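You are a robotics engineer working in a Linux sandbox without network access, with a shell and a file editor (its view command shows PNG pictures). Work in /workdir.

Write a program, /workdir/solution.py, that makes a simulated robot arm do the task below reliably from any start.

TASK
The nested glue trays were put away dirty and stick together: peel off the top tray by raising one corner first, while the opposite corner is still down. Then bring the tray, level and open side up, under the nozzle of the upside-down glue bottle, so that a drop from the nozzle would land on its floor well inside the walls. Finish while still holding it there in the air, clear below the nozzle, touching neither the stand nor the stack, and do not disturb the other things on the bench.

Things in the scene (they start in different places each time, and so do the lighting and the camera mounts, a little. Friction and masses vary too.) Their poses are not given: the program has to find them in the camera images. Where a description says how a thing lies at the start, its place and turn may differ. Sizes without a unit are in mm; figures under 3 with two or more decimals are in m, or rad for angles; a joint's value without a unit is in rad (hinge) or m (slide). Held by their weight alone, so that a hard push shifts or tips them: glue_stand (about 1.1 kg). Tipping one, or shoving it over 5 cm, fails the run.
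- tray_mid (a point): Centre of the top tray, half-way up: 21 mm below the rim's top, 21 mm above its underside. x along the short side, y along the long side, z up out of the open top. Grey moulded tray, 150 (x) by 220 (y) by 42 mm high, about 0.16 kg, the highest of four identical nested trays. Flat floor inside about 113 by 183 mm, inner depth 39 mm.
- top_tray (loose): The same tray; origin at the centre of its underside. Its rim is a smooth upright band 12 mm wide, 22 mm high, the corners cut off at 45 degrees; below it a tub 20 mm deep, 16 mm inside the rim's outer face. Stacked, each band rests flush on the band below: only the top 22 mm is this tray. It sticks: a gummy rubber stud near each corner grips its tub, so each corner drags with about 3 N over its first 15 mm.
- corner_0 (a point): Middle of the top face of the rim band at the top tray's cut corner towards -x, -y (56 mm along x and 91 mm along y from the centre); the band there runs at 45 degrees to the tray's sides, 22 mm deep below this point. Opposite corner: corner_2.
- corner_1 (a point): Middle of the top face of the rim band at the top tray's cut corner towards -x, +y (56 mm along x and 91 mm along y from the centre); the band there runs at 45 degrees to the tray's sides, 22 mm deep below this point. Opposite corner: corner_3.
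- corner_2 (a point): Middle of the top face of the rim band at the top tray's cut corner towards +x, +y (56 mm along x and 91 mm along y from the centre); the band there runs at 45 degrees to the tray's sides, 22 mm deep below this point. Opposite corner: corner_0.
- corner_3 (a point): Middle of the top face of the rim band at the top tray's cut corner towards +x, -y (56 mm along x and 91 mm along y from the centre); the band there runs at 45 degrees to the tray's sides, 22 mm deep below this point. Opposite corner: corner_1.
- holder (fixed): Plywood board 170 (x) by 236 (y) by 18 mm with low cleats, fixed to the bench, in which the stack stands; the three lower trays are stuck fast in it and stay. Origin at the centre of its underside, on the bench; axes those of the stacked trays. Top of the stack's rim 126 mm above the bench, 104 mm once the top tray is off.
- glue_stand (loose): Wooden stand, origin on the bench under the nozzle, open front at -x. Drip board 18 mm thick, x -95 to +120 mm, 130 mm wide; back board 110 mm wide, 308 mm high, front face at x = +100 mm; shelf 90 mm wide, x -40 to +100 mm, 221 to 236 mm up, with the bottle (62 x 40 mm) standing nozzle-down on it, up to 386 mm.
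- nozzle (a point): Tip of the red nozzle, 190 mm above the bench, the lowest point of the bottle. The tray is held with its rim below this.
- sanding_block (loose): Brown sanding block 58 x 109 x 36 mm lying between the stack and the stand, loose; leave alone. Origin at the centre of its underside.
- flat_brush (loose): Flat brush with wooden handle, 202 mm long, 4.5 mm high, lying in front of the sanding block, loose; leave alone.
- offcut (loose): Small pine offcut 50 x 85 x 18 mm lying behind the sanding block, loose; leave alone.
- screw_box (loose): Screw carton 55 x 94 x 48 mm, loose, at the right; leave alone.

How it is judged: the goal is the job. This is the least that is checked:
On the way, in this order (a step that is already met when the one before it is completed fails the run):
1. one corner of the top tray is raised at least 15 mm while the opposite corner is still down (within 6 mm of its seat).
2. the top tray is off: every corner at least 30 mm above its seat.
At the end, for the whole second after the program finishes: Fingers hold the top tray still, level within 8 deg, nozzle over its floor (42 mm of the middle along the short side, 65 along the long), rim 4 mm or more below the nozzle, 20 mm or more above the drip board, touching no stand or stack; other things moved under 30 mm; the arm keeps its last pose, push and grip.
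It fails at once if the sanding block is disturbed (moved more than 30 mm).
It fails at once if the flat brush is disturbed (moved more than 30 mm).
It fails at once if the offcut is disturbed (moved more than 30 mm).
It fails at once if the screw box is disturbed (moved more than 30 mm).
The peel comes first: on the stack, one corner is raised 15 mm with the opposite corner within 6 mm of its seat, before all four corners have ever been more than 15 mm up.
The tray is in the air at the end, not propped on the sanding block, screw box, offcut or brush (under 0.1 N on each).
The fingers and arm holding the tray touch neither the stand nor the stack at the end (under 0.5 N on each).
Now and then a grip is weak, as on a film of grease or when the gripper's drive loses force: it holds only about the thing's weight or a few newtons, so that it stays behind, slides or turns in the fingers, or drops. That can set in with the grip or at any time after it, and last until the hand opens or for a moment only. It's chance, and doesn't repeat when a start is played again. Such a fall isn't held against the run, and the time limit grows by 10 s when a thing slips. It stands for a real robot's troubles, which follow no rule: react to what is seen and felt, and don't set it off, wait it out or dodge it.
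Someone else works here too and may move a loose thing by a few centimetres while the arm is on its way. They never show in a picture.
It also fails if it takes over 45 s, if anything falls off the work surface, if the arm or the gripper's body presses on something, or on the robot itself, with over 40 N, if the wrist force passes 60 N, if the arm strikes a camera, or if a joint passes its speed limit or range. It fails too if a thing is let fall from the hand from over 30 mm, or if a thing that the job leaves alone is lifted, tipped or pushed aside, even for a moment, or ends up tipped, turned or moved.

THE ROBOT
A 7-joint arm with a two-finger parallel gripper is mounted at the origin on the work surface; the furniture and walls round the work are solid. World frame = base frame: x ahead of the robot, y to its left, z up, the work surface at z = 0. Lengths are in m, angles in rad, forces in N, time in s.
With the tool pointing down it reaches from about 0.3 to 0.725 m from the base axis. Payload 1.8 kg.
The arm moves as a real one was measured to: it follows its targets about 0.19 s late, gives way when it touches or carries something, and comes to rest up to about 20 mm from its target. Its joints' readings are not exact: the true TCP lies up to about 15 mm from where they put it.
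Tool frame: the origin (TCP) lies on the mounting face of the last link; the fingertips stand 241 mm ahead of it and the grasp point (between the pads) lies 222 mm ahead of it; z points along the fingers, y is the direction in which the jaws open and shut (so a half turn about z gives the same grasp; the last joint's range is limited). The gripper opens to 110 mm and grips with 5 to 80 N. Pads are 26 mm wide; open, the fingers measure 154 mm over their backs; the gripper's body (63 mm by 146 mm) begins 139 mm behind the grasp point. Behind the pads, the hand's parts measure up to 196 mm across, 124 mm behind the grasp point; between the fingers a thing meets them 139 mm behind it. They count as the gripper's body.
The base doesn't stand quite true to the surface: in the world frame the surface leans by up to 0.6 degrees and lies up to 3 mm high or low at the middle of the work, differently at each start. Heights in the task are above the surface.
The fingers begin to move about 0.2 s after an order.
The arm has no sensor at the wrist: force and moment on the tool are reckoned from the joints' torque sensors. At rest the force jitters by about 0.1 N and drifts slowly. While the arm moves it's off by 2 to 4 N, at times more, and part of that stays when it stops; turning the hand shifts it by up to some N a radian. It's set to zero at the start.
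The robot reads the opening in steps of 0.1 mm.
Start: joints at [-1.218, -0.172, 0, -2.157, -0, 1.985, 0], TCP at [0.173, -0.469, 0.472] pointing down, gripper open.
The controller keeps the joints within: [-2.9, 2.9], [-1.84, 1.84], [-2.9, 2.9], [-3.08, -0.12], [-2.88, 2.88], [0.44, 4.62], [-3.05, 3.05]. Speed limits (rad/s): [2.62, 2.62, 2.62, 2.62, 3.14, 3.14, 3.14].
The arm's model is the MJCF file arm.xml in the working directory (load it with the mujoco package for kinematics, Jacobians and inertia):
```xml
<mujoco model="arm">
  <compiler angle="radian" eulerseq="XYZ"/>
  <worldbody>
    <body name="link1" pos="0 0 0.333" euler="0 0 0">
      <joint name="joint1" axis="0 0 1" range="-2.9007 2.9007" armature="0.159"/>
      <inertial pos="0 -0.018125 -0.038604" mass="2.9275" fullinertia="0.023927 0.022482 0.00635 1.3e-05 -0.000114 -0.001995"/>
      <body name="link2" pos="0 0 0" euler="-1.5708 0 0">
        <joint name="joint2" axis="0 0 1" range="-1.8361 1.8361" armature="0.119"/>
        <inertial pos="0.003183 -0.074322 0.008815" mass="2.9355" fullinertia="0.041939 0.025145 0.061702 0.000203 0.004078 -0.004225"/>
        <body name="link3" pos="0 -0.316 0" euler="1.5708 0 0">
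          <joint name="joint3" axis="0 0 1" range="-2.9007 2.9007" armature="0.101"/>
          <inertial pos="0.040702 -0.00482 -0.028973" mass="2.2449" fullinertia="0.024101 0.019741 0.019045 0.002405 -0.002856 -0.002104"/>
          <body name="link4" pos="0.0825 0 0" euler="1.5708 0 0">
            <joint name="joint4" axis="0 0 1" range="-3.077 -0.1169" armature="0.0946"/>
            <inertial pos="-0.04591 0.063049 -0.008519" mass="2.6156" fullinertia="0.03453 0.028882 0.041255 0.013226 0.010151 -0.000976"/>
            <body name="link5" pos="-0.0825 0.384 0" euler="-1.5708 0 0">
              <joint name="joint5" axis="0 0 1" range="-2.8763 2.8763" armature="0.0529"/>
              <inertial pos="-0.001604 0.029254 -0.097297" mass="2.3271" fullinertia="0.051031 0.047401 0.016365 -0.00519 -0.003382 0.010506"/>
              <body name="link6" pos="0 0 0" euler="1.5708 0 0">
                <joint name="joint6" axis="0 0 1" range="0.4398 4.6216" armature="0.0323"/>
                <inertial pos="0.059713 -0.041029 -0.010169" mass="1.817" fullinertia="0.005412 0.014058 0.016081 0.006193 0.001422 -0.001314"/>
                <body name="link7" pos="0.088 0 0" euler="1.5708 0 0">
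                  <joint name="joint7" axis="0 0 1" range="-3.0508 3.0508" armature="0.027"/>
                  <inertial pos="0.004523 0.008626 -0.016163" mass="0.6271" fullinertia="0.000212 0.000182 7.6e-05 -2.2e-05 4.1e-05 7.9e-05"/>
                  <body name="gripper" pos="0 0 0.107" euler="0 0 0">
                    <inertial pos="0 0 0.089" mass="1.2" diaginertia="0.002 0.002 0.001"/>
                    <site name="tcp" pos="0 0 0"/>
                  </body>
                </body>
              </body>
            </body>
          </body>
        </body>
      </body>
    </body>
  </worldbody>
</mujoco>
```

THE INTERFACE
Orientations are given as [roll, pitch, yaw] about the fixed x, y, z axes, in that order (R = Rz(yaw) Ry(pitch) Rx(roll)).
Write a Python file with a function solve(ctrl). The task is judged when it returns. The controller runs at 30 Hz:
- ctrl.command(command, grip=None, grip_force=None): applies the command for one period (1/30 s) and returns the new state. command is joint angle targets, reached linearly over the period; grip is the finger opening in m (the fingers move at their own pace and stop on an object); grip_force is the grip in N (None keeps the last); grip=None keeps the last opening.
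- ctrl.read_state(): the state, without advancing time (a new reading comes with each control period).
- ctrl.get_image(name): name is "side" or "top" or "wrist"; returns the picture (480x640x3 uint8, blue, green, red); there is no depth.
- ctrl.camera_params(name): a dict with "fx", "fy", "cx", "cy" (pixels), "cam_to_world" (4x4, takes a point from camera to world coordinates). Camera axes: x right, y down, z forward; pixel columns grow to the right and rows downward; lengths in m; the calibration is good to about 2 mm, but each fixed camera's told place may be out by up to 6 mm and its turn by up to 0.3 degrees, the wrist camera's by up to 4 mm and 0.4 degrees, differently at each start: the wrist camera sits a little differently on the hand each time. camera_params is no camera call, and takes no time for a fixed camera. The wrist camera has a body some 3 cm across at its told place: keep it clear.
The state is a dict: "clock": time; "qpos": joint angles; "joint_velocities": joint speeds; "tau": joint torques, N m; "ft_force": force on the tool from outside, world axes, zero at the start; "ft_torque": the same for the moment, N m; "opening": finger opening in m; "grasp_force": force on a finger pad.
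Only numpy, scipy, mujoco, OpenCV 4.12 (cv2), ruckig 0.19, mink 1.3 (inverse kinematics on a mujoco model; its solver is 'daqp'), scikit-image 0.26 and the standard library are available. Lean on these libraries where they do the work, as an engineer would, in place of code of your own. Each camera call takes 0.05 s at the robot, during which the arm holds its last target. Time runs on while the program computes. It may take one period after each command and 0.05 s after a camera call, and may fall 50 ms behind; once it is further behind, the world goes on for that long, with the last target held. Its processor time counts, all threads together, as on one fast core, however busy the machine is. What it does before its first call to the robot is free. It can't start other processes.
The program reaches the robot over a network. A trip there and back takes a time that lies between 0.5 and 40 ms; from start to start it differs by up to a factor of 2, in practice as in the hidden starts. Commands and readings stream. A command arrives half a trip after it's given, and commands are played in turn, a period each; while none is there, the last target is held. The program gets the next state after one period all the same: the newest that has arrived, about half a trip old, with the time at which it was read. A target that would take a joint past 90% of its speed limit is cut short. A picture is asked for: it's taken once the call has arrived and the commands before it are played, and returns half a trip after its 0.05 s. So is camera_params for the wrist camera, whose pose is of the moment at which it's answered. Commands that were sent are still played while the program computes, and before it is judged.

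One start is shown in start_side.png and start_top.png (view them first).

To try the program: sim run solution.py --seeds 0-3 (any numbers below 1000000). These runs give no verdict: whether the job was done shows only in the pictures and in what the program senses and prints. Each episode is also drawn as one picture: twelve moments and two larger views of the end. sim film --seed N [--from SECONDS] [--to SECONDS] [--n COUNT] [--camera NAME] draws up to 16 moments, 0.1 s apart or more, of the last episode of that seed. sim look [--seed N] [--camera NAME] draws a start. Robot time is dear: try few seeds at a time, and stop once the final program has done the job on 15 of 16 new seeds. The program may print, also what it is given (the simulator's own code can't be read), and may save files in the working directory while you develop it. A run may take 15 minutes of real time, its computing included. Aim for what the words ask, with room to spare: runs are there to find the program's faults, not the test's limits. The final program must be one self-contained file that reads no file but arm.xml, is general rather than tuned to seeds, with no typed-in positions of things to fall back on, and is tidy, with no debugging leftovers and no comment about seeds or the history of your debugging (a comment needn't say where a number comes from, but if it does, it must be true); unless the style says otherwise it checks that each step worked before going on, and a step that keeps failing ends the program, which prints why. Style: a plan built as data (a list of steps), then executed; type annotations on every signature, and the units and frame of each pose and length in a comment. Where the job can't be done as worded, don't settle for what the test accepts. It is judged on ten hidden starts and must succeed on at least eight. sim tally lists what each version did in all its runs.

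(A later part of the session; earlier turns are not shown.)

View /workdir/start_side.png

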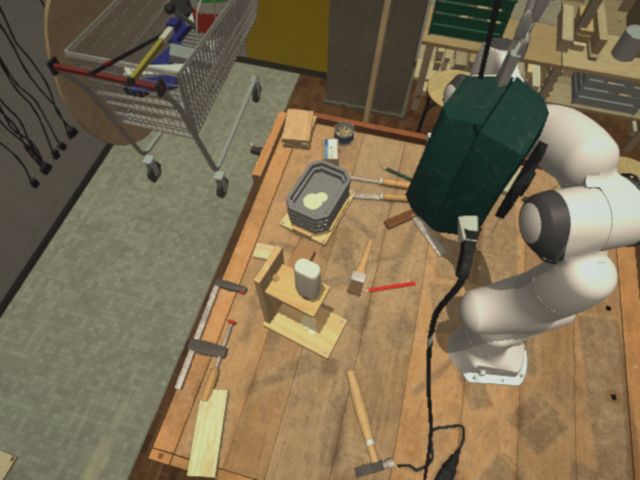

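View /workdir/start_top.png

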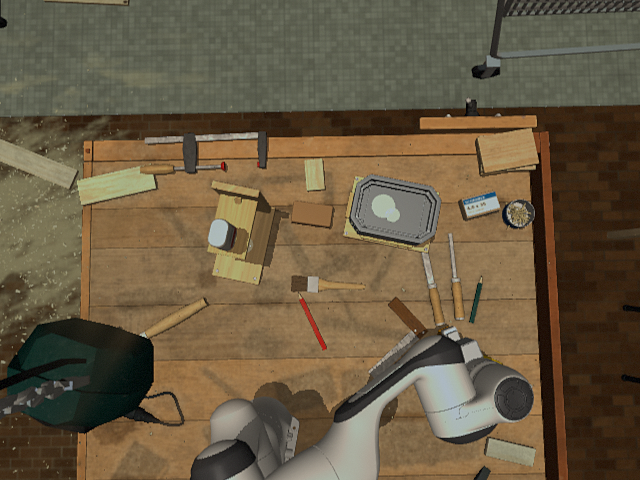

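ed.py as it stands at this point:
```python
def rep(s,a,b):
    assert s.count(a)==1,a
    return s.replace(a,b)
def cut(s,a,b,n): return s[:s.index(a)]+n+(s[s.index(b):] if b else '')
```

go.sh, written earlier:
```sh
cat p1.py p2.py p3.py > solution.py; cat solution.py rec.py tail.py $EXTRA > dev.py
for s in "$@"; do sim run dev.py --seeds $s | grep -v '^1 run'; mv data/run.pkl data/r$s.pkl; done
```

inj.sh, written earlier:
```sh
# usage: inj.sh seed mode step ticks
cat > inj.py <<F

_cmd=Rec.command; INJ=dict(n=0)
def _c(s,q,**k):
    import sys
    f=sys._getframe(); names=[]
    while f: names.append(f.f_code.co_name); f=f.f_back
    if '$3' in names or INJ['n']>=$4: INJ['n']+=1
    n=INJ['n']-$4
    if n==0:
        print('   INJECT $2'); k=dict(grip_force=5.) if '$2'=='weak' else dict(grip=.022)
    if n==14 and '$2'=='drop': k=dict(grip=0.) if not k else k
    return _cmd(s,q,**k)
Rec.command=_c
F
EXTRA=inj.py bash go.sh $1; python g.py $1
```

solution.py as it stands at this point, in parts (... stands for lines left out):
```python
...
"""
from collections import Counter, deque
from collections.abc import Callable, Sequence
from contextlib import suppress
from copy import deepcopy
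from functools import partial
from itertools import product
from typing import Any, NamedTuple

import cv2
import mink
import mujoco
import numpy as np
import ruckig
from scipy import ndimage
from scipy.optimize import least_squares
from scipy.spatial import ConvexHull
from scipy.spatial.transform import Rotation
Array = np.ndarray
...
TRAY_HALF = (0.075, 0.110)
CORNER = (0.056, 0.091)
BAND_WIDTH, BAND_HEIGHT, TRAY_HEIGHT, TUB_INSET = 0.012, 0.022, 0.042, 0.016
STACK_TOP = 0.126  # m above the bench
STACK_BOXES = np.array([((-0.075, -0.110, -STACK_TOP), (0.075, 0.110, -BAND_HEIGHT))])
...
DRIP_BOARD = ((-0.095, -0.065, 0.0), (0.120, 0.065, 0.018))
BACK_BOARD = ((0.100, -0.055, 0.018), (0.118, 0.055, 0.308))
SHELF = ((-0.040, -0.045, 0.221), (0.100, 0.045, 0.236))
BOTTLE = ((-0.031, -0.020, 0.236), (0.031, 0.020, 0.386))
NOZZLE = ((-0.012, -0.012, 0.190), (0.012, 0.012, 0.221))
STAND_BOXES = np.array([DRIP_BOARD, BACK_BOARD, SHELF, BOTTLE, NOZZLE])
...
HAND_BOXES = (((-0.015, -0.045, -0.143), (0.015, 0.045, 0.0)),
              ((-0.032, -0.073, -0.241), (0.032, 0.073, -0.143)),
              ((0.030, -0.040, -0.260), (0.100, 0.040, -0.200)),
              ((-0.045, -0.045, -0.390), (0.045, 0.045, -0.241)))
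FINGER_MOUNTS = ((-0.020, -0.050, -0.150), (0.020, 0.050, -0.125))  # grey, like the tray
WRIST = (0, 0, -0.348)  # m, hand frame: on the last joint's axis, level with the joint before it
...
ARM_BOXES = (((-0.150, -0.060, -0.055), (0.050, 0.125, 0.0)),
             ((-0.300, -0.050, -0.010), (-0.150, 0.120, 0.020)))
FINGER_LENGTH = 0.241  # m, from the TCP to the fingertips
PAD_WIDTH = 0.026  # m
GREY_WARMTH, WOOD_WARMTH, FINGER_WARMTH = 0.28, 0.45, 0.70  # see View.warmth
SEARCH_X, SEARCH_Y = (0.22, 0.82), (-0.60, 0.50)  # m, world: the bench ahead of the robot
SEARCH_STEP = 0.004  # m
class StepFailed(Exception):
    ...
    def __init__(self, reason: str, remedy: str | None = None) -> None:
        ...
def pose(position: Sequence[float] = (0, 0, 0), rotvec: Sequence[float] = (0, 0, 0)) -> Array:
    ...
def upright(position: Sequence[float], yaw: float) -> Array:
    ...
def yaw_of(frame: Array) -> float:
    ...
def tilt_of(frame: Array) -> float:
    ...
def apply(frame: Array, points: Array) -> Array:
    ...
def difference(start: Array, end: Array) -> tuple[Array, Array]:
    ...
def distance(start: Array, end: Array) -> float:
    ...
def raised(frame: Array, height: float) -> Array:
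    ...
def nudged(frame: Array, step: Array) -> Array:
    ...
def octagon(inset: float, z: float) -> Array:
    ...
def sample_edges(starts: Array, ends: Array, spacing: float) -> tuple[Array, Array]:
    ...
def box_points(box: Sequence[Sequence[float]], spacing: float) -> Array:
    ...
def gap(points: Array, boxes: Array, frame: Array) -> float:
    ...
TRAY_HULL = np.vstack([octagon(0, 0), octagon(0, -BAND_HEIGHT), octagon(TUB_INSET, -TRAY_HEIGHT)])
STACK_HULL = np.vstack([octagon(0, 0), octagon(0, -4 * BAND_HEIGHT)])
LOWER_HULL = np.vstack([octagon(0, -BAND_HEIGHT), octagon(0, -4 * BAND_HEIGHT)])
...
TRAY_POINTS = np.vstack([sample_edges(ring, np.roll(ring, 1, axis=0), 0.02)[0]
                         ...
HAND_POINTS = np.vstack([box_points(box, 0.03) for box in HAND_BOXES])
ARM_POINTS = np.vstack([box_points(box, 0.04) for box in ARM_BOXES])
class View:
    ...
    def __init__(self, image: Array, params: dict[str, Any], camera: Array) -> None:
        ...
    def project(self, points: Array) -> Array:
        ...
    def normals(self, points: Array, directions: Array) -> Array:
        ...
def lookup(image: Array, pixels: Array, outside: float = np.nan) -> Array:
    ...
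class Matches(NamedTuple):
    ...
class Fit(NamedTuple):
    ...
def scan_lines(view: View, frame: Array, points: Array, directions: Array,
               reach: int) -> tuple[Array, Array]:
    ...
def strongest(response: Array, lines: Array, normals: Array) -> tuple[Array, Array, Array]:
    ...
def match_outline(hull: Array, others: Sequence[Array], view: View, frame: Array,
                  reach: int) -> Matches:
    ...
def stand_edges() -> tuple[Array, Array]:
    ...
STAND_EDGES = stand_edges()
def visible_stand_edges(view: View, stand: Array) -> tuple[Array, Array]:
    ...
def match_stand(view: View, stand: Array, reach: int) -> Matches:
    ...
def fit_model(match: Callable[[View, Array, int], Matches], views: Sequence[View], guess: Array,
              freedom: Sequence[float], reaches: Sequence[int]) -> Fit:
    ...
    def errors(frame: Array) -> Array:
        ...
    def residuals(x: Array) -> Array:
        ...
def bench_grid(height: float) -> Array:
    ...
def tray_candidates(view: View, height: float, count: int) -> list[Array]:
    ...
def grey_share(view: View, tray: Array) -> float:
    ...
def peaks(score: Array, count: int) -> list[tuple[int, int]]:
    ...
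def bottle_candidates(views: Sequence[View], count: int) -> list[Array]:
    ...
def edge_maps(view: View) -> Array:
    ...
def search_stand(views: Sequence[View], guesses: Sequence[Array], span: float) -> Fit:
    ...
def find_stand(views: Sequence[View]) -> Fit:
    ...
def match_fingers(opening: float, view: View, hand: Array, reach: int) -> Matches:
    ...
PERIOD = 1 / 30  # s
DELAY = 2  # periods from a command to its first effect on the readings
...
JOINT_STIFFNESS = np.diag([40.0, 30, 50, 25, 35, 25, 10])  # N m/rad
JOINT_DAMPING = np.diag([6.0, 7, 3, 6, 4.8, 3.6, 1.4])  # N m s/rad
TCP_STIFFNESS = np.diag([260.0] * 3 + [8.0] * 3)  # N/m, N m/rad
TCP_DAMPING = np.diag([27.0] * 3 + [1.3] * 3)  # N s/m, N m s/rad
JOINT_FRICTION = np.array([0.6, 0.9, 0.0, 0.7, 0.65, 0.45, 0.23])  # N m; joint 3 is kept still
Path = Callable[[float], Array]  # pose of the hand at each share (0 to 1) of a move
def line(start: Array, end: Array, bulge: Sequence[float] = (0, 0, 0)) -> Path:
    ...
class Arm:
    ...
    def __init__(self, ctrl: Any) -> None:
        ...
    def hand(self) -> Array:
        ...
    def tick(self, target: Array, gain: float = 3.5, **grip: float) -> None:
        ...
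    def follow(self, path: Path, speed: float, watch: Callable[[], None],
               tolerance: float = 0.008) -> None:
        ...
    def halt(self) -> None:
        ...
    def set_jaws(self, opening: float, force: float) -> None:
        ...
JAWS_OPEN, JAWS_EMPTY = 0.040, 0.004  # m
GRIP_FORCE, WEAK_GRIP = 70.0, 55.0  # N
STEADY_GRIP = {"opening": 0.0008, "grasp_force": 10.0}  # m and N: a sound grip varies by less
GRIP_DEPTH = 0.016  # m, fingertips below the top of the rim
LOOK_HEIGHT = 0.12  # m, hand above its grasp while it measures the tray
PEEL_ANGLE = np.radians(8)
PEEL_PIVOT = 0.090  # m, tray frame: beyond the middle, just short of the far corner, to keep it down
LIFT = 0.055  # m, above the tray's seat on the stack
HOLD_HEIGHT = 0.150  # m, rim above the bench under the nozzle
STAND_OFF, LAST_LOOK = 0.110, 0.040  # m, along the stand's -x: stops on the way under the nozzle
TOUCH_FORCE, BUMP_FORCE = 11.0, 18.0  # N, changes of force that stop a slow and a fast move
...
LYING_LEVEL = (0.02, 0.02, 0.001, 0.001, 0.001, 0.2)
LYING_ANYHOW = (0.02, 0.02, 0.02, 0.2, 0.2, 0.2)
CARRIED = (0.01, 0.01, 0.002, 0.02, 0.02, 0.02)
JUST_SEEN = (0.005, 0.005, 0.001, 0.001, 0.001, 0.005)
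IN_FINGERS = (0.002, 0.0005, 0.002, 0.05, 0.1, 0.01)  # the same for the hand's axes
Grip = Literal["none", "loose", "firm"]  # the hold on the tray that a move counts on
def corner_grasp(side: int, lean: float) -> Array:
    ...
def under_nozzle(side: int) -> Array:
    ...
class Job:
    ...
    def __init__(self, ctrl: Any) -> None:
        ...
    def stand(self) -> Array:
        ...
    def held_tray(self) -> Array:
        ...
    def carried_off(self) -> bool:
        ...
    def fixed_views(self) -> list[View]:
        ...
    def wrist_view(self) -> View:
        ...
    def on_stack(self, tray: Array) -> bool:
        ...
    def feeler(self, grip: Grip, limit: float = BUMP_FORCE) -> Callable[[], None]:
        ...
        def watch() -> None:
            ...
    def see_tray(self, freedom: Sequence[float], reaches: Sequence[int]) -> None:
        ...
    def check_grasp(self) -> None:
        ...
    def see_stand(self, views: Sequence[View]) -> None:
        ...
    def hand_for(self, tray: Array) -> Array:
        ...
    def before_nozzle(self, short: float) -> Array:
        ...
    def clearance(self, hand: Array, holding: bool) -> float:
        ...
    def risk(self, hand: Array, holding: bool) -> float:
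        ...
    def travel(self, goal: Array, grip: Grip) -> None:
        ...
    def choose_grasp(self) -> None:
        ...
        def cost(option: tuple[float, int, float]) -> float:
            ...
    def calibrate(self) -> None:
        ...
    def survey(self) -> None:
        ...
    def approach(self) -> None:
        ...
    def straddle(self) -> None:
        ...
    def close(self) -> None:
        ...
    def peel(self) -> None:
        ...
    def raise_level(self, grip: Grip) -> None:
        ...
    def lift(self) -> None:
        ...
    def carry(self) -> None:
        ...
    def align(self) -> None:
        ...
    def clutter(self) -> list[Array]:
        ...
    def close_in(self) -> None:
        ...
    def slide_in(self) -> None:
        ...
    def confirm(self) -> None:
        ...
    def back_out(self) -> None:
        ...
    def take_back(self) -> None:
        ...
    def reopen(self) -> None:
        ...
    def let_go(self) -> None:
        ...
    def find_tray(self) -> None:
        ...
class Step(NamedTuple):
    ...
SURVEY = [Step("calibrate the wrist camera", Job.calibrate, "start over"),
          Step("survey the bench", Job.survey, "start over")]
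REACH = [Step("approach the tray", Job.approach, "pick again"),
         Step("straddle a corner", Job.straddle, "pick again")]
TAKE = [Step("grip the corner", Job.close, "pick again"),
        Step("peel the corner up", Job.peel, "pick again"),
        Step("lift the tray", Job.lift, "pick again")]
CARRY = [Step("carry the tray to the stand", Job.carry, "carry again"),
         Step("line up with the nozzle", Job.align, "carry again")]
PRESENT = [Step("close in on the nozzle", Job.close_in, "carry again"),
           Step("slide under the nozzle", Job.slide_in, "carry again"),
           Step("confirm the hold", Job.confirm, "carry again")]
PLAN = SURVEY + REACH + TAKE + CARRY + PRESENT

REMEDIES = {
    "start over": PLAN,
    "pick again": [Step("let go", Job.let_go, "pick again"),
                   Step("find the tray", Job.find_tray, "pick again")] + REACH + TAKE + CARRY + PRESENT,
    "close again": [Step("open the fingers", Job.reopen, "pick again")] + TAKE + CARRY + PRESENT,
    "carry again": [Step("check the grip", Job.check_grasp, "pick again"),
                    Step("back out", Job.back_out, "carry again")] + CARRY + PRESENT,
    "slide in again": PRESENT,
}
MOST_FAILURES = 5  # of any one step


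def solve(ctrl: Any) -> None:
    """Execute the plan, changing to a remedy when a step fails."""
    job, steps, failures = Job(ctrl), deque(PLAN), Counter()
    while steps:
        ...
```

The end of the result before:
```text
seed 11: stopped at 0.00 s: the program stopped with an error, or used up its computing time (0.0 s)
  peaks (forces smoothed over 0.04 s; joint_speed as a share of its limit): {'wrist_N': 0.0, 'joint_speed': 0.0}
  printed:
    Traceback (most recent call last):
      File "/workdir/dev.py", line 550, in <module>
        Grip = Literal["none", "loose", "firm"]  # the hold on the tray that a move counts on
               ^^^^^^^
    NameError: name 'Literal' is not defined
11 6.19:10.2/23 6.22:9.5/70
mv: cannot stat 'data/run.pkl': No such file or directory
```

```bash
cd /workdir; sed -i 's/^from typing import Any, NamedTuple/from typing import Any, Literal, NamedTuple/' p1.py; python - <<'E'
from ed import *
s=open('p3.py').read()
s=cut(s,"REMEDIES = {","MOST_FAILURES =",'''PICK_AGAIN = [Step("let go", Job.let_go, "pick again"),
              Step("find the tray", Job.find_tray, "pick again")] + REACH + TAKE + CARRY + PRESENT
REMEDIES = {
    "start over": PLAN,
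    "pick again": PICK_AGAIN,
    "put back": [Step("take the tray back", Job.take_back, "pick again")] + PICK_AGAIN,
    "close again": [Step("open the fingers", Job.reopen, "pick again")] + TAKE + CARRY + PRESENT,
    "carry again": [Step("check the grip", Job.check_grasp, "pick again"),
                    Step("back out", Job.back_out, "carry again")] + CARRY + PRESENT,
    "slide in again": PRESENT,
}
''')
open('p3.py','w').write(s)
E
cat > lint.py <<'E'
import dis,builtins,re,types,solution as S
src=open('solution.py').read()
def walk(c):
    for i in dis.get_instructions(c):
        if i.opname=='LOAD_GLOBAL': assert hasattr(S,i.argval) or hasattr(builtins,i.argval),i.argval
    for k in c.co_consts:
        if isinstance(k,types.CodeType): walk(k)
walk(compile(src,'s','exec'))
for a in set(re.findall(r'self\.(\w+)',src)): assert re.search(rf'def {a}\(|self\.{a}\b[\w., ]* = ',src),a
for r in re.findall(r'"(\w+ (?:\w+ )?again|put back|start over)"',src): assert r in S.REMEDIES,r
E
sed -i '1a python lint.py || exit 1' go.sh
bash inj.sh 11 weak carry 45 2>&1 | tee o.txt;  grep -q Traceback o.txt || bash inj.sh 5 drop slide_in 20
```

```text
seed 11: stopped at 45.00 s: out of time (45.0 s, 1.56 s of it while the program computed)
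  peaks (forces smoothed over 0.04 s; joint_speed as a share of its limit): {'wrist_N': 9.25, 'joint_speed': 0.42}
  printed:
     0.0 s  calibrate the wrist camera
     0.1 s  survey the bench
     0.8 s  approach the tray
          [see_tray] d [  0.7 -13.9  -2.2] [-2.3  0.4 -0.9] 136 0.93 [ 0.45  -0.246  0.123]
     2.6 s  straddle a corner
          [see_tray] d [1.8 4.2 0.4] [ 0.  -0.   0.2] 101 0.91 [ 0.452 -0.242  0.124]
          [see_tray] d [ 0.5  1.3 -0.1] [ 0.  -0.   0.1] 93 0.96 [ 0.452 -0.241  0.124]
     5.7 s  grip the corner
     6.2 s  peel the corner up
          [check_grasp] d [-0.3 -0.3 -0.9] [ 0.2 -1.  -0.2] 34 0.97 
    held corner up 29 mm, opposite corner -1 mm
     8.5 s  lift the tray
          [check_grasp] d [-0.3 -0.3 -0.4] [-0.9 -0.3 -0. ] 35 0.97 
     9.8 s  carry the tray to the stand
       INJECT weak
    the grip changed: carry again
    11.7 s  check the grip
          [check_grasp] d [5.  1.2 4.2] [23.7 21.8  3.4] 15 0.35 
    the tray is not to be seen in the fingers: pick again
    11.9 s  let go
    16.5 s  find the tray
          [find_tray] d [0. 0. 0.] [0. 0. 0.] 0 0.0 [ 0.452 -0.236  0.042]
          [find_tray] d [0. 0. 0.] [0. 0. 0.] 0 0.0 [ 0.452 -0.236  0.082]
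          [find_tray] d [-2.8 -1.2 11.1] [  5.8 -17.1   1.7] 276 1.0 [ 0.353 -0.005  0.053]
          [find_tray] d [ -2.9  -1.2 -28.7] [  5.8 -17.1   1.7] 276 1.0 [ 0.353 -0.005  0.053]
          [find_tray] d [ 27.8   9.  -26.5] [-5.9 31.2 -6.6] 134 0.48 [0.736 0.101 0.016]
          [find_tray] d [ 28.1   8.9 -65.2] [-5.6 32.  -6.3] 137 0.48 [0.736 0.101 0.017]
          [find_tray] d [ -6.4 -17.9  -2.9] [ -2.1 -15.2  -5.1] 93 0.33 [ 0.514 -0.618  0.039]
          [find_tray] d [ -7.  -17.8 -42. ] [ -1.  -19.   -4.8] 90 0.32 [ 0.513 -0.618  0.04 ]
          [find_tray] d [-17.4  19.2 -44.7] [41.9 25.3 -4.3] 113 0.46 [ 0.391 -0.093 -0.003]
          [find_tray] d [ -4.7  -1.1 -48.5] [16.4 -8.7  0.2] 50 0.28 [ 0.403 -0.113  0.034]
    18.9 s  approach the tray
    the hand did not reach its target: pick again
    22.4 s  let go
    24.1 s  find the tray
          [find_tray] d [0. 0. 0.] [0. 0. 0.] 0 0.0 [ 0.452 -0.236  0.042]
          [find_tray] d [0. 0. 0.] [0. 0. 0.] 0 0.0 [ 0.452 -0.236  0.082]
          [find_tray] d [-2.8 -1.2 11. ] [  5.8 -17.    1.7] 276 1.0 [ 0.353 -0.005  0.053]
          [find_tray] d [ -2.8  -1.2 -28.8] [  5.8 -17.1   1.7] 276 1.0 [ 0.353 -0.005  0.053]
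          [find_tray] d [ 28.2   9.  -26.4] [-5.6 31.6 -6.8] 132 0.47 [0.736 0.101 0.016]
          [find_tray] d [ 28.3   9.  -64.8] [-5.5 32.2 -6.6] 133 0.47 [0.736 0.101 0.017]
          [find_tray] d [ -6.4 -18.1  -3.3] [ -2.1 -15.3  -5.1] 94 0.34 [ 0.514 -0.618  0.039]
          [find_tray] d [ -7.  -18.  -42.4] [ -1.2 -18.6  -4.9] 92 0.33 [ 0.513 -0.618  0.04 ]
          [find_tray] d [-17.7  19.4 -44.1] [42.1 25.1 -4.6] 112 0.45 [ 0.39  -0.093 -0.002]
          [find_tray] d [ -4.3  -0.7 -48.6] [16.4 -8.7  0.6] 49 0.27 [ 0.404 -0.113  0.033]
    26.5 s  approach the tray
    the hand did not reach its target: pick again
    30.0 s  let go
    31.7 s  find the tray
          [find_tray] d [0. 0. 0.] [0. 0. 0.] 0 0.0 [ 0.452 -0.236  0.042]
          [find_tray] d [0. 0. 0.] [0. 0. 0.] 0 0.0 [ 0.452 -0.236  0.082]
          [find_tray] d [-2.8 -1.2 11.1] [  5.8 -17.1   1.7] 276 1.0 [ 0.353 -0.005  0.053]
          [find_tray] d [ -2.8  -1.2 -28.7] [  5.8 -17.1   1.7] 276 1.0 [ 0.353 -0.005  0.053]
          [find_tray] d [ 28.1   9.  -26.5] [-5.8 31.6 -6.7] 136 0.48 [0.736 0.101 0.016]
          [find_tray] d [ 28.1   9.  -64.6] [-5.6 32.3 -6.5] 135 0.47 [0.736 0.101 0.017]
          [find_tray] d [ -6.2 -17.6  -2.7] [ -2.4 -14.6  -5. ] 91 0.33 [ 0.514 -0.618  0.039]
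          [find_tray] d [ -6.9 -17.9 -42.4] [ -1.2 -18.8  -4.8] 92 0.33 [ 0.513 -0.618  0.04 ]
          [find_tray] d [-17.6  19.4 -45.1] [41.8 25.6 -4.3] 113 0.45 [ 0.39  -0.093 -0.003]
          [find_tray] d [ -4.7  -0.8 -49.6] [17.2 -8.5  0.2] 50 0.28 [ 0.403 -0.113  0.032]
    34.0 s  approach the tray
    the hand did not reach its target: pick again
    37.5 s  let go
    39.2 s  find the tray
          [find_tray] d [0. 0. 0.] [0. 0. 0.] 0 0.0 [ 0.452 -0.236  0.042]
          [find_tray] d [0. 0. 0.] [0. 0. 0.] 0 0.0 [ 0.452 -0.236  0.082]
          [find_tray] d [-2.8 -1.2 11. ] [  5.8 -17.1   1.7] 276 1.0 [ 0.353 -0.005  0.053]
          [find_tray] d [ -2.9  -1.2 -28.7] [  5.8 -17.1   1.7] 276 1.0 [ 0.353 -0.005  0.053]
          [find_tray] d [ 27.8   9.  -26.5] [-5.8 31.2 -6.6] 133 0.47 [0.736 0.101 0.016]
          [find_tray] d [ 28.2   8.9 -65.2] [-5.5 32.1 -6.3] 137 0.48 [0.736 0.101 0.017]
          [find_tray] d [ -6.3 -17.1  -2. ] [ -2.6 -14.2  -4.9] 93 0.33 [ 0.514 -0.617  0.04 ]
          [find_tray] d [ -6.8 -17.4 -41.8] [ -1.7 -17.5  -4.8] 96 0.34 [ 0.513 -0.617  0.04 ]
          [find_tray] d [-17.5  19.4 -44.4] [41.9 25.5 -4.3] 114 0.46 [ 0.39  -0.093 -0.002]
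          [find_tray] d [ -4.8  -1.  -48.4] [16.4 -8.8  0.1] 51 0.28 [ 0.403 -0.113  0.034]
    41.5 s  approach the tray
seed 11 drawn, picture: /workdir/pics/film_34_11.png
11 6.05:10.2/23 6.08:9.5/70 11.48:11.5/4 11.55:12.2/5 11.58:13.3/5 11.62:14.5/5 11.65:15.5/5 12.31:15.1/5 12.41:14.7/5 12.51:14.3/5 12.64:14.0/5 12.71:13.6/5 12.78:13.2/5 12.88:12.7/5 12.97:12.3/5 13.07:11.9/5 13.21:11.5/5 14.04:11.9/5 14.44:9.3/71 14.64:11.1/12 14.71:28.4/0
seed 5: ran (34.89 s, 0.76 s of it while the program computed)
  peaks (forces smoothed over 0.04 s; joint_speed as a share of its limit): {'wrist_N': 4.69, 'joint_speed': 0.37}
  printed:
     0.0 s  calibrate the wrist camera
     0.1 s  survey the bench
     0.7 s  approach the tray
          [see_tray] d [  2.  -13.5   0.4] [-1.4  0.1 -1. ] 133 0.89 [ 0.504 -0.277  0.125]
     2.6 s  straddle a corner
          [see_tray] d [1.1 4.  0.3] [0.  0.  0.1] 98 0.84 [ 0.505 -0.273  0.125]
          [see_tray] d [0.2 1.3 0.3] [0.  0.  0.1] 93 0.94 [ 0.505 -0.271  0.125]
     5.7 s  grip the corner
     6.1 s  peel the corner up
          [check_grasp] d [-0.3 -0.1  1.3] [-0.   2.6  0.6] 40 0.87 
    held corner up 29 mm, opposite corner -0 mm
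     8.5 s  lift the tray
          [check_grasp] d [-0.2 -0.3  0.6] [-0.7  0.9  0.3] 30 0.88 
    10.0 s  carry the tray to the stand
          [check_grasp] d [-0.1 -0.2  0.7] [-0.4  0.8  0.1] 48 0.94 
    12.7 s  line up with the nozzle
          [align] d [-7.1 -9.3 -3.1] [0.2 0.7 0.4] 224 0.81 
    12.8 s  close in on the nozzle
          [check_grasp] d [-0.2 -0.2  0.6] [-0.5  0.7  0.2] 51 1.0 
    14.5 s  slide under the nozzle
       INJECT drop
    the grip changed: carry again
    15.6 s  check the grip
          [check_grasp] d [10.1  0.6  1.9] [-22.7  17.    0.2] 8 0.08 
    the tray is not to be seen in the fingers: pick again
    15.9 s  let go
    17.8 s  find the tray
          [find_tray] d [0. 0. 0.] [0. 0. 0.] 0 0.0 [ 0.504 -0.264  0.042]
          [find_tray] d [0. 0. 0.] [0. 0. 0.] 0 0.0 [ 0.504 -0.264  0.082]
          [find_tray] d [-0.5 -6.1 13.5] [ 1.2  0.8 -0.7] 205 1.0 [0.463 0.102 0.055]
          [find_tray] d [ -1.2  -5.9 -25.3] [ 0.3 -3.2 -0.7] 205 1.0 [0.463 0.102 0.057]
          [find_tray] d [-10.1   6.3  -1.6] [14.9 -2.3 -3.5] 72 0.25 [ 0.534 -0.57   0.04 ]
          [find_tray] d [  1.1   1.5 -24. ] [-15.    2.1   0.6] 56 0.2 [ 0.545 -0.574  0.058]
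          [find_tray] d [ 11.5   8.  -33.4] [  1.2 -53.2   0.9] 134 0.48 [0.715 0.1   0.009]
          [find_tray] d [ 34.8   8.8 -72.2] [-2.6 30.4  0.4] 121 0.44 [0.739 0.101 0.01 ]
          [find_tray] d [ 1.  -2.8  5.4] [24.5  6.8  3.1] 42 0.2 [0.441 0.021 0.047]
          [find_tray] d [ -0.1  -2.7 -30. ] [24.8  3.3  3.1] 40 0.19 [0.44  0.021 0.052]
    20.6 s  approach the tray
          [see_tray] d [-1.7 -7.3 -1.8] [-2.6 -1.1 -0.3] 116 1.0 [0.471 0.09  0.057]
    23.1 s  straddle a corner
          [see_tray] d [-0.7  4.   1.7] [ 0.  -0.   0.2] 83 0.76 [0.47  0.094 0.059]
          [see_tray] d [-0.3  1.   0.3] [ 0.  -0.   0.1] 68 0.68 [0.47  0.095 0.059]
    26.2 s  grip the corner
    26.7 s  peel the corner up
    26.7 s  lift the tray
          [check_grasp] d [-1.8 -0.3 -0.6] [-3.2  4.8  1.9] 48 0.75 
    28.6 s  carry the tray to the stand
          [check_grasp] d [-1.5 -0.2 -0. ] [0.  0.6 0.4] 54 0.83 
    30.2 s  line up with the nozzle
          [align] d [4.5 2.3 0.8] [1.5 0.3 0.6] 205 0.81 
    30.3 s  close in on the nozzle
          [check_grasp] d [-1.8 -0.2 -0.6] [-2.7  3.8  1.6] 52 0.79 
    31.9 s  slide under the nozzle
    33.3 s  confirm the hold
          [check_grasp] d [-1.8 -0.1 -1.1] [-3.2  4.2  1.8] 50 0.78 
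    nozzle 41 mm above the rim, (9, 23) mm from the tray's middle
    done: holding the tray under the nozzle
seed 5 drawn, picture: /workdir/pics/film_35_5.png
5 6.00:10.2/25 6.03:9.5/70 15.39:11.1/7 15.96:12.9/0 15.99:6.4/0 16.02:3.2/0 16.06:1.5/0 16.09:0.8/0 16.26:2.0/0 16.29:9.6/0 26.52:10.2/21 26.56:9.3/70
```

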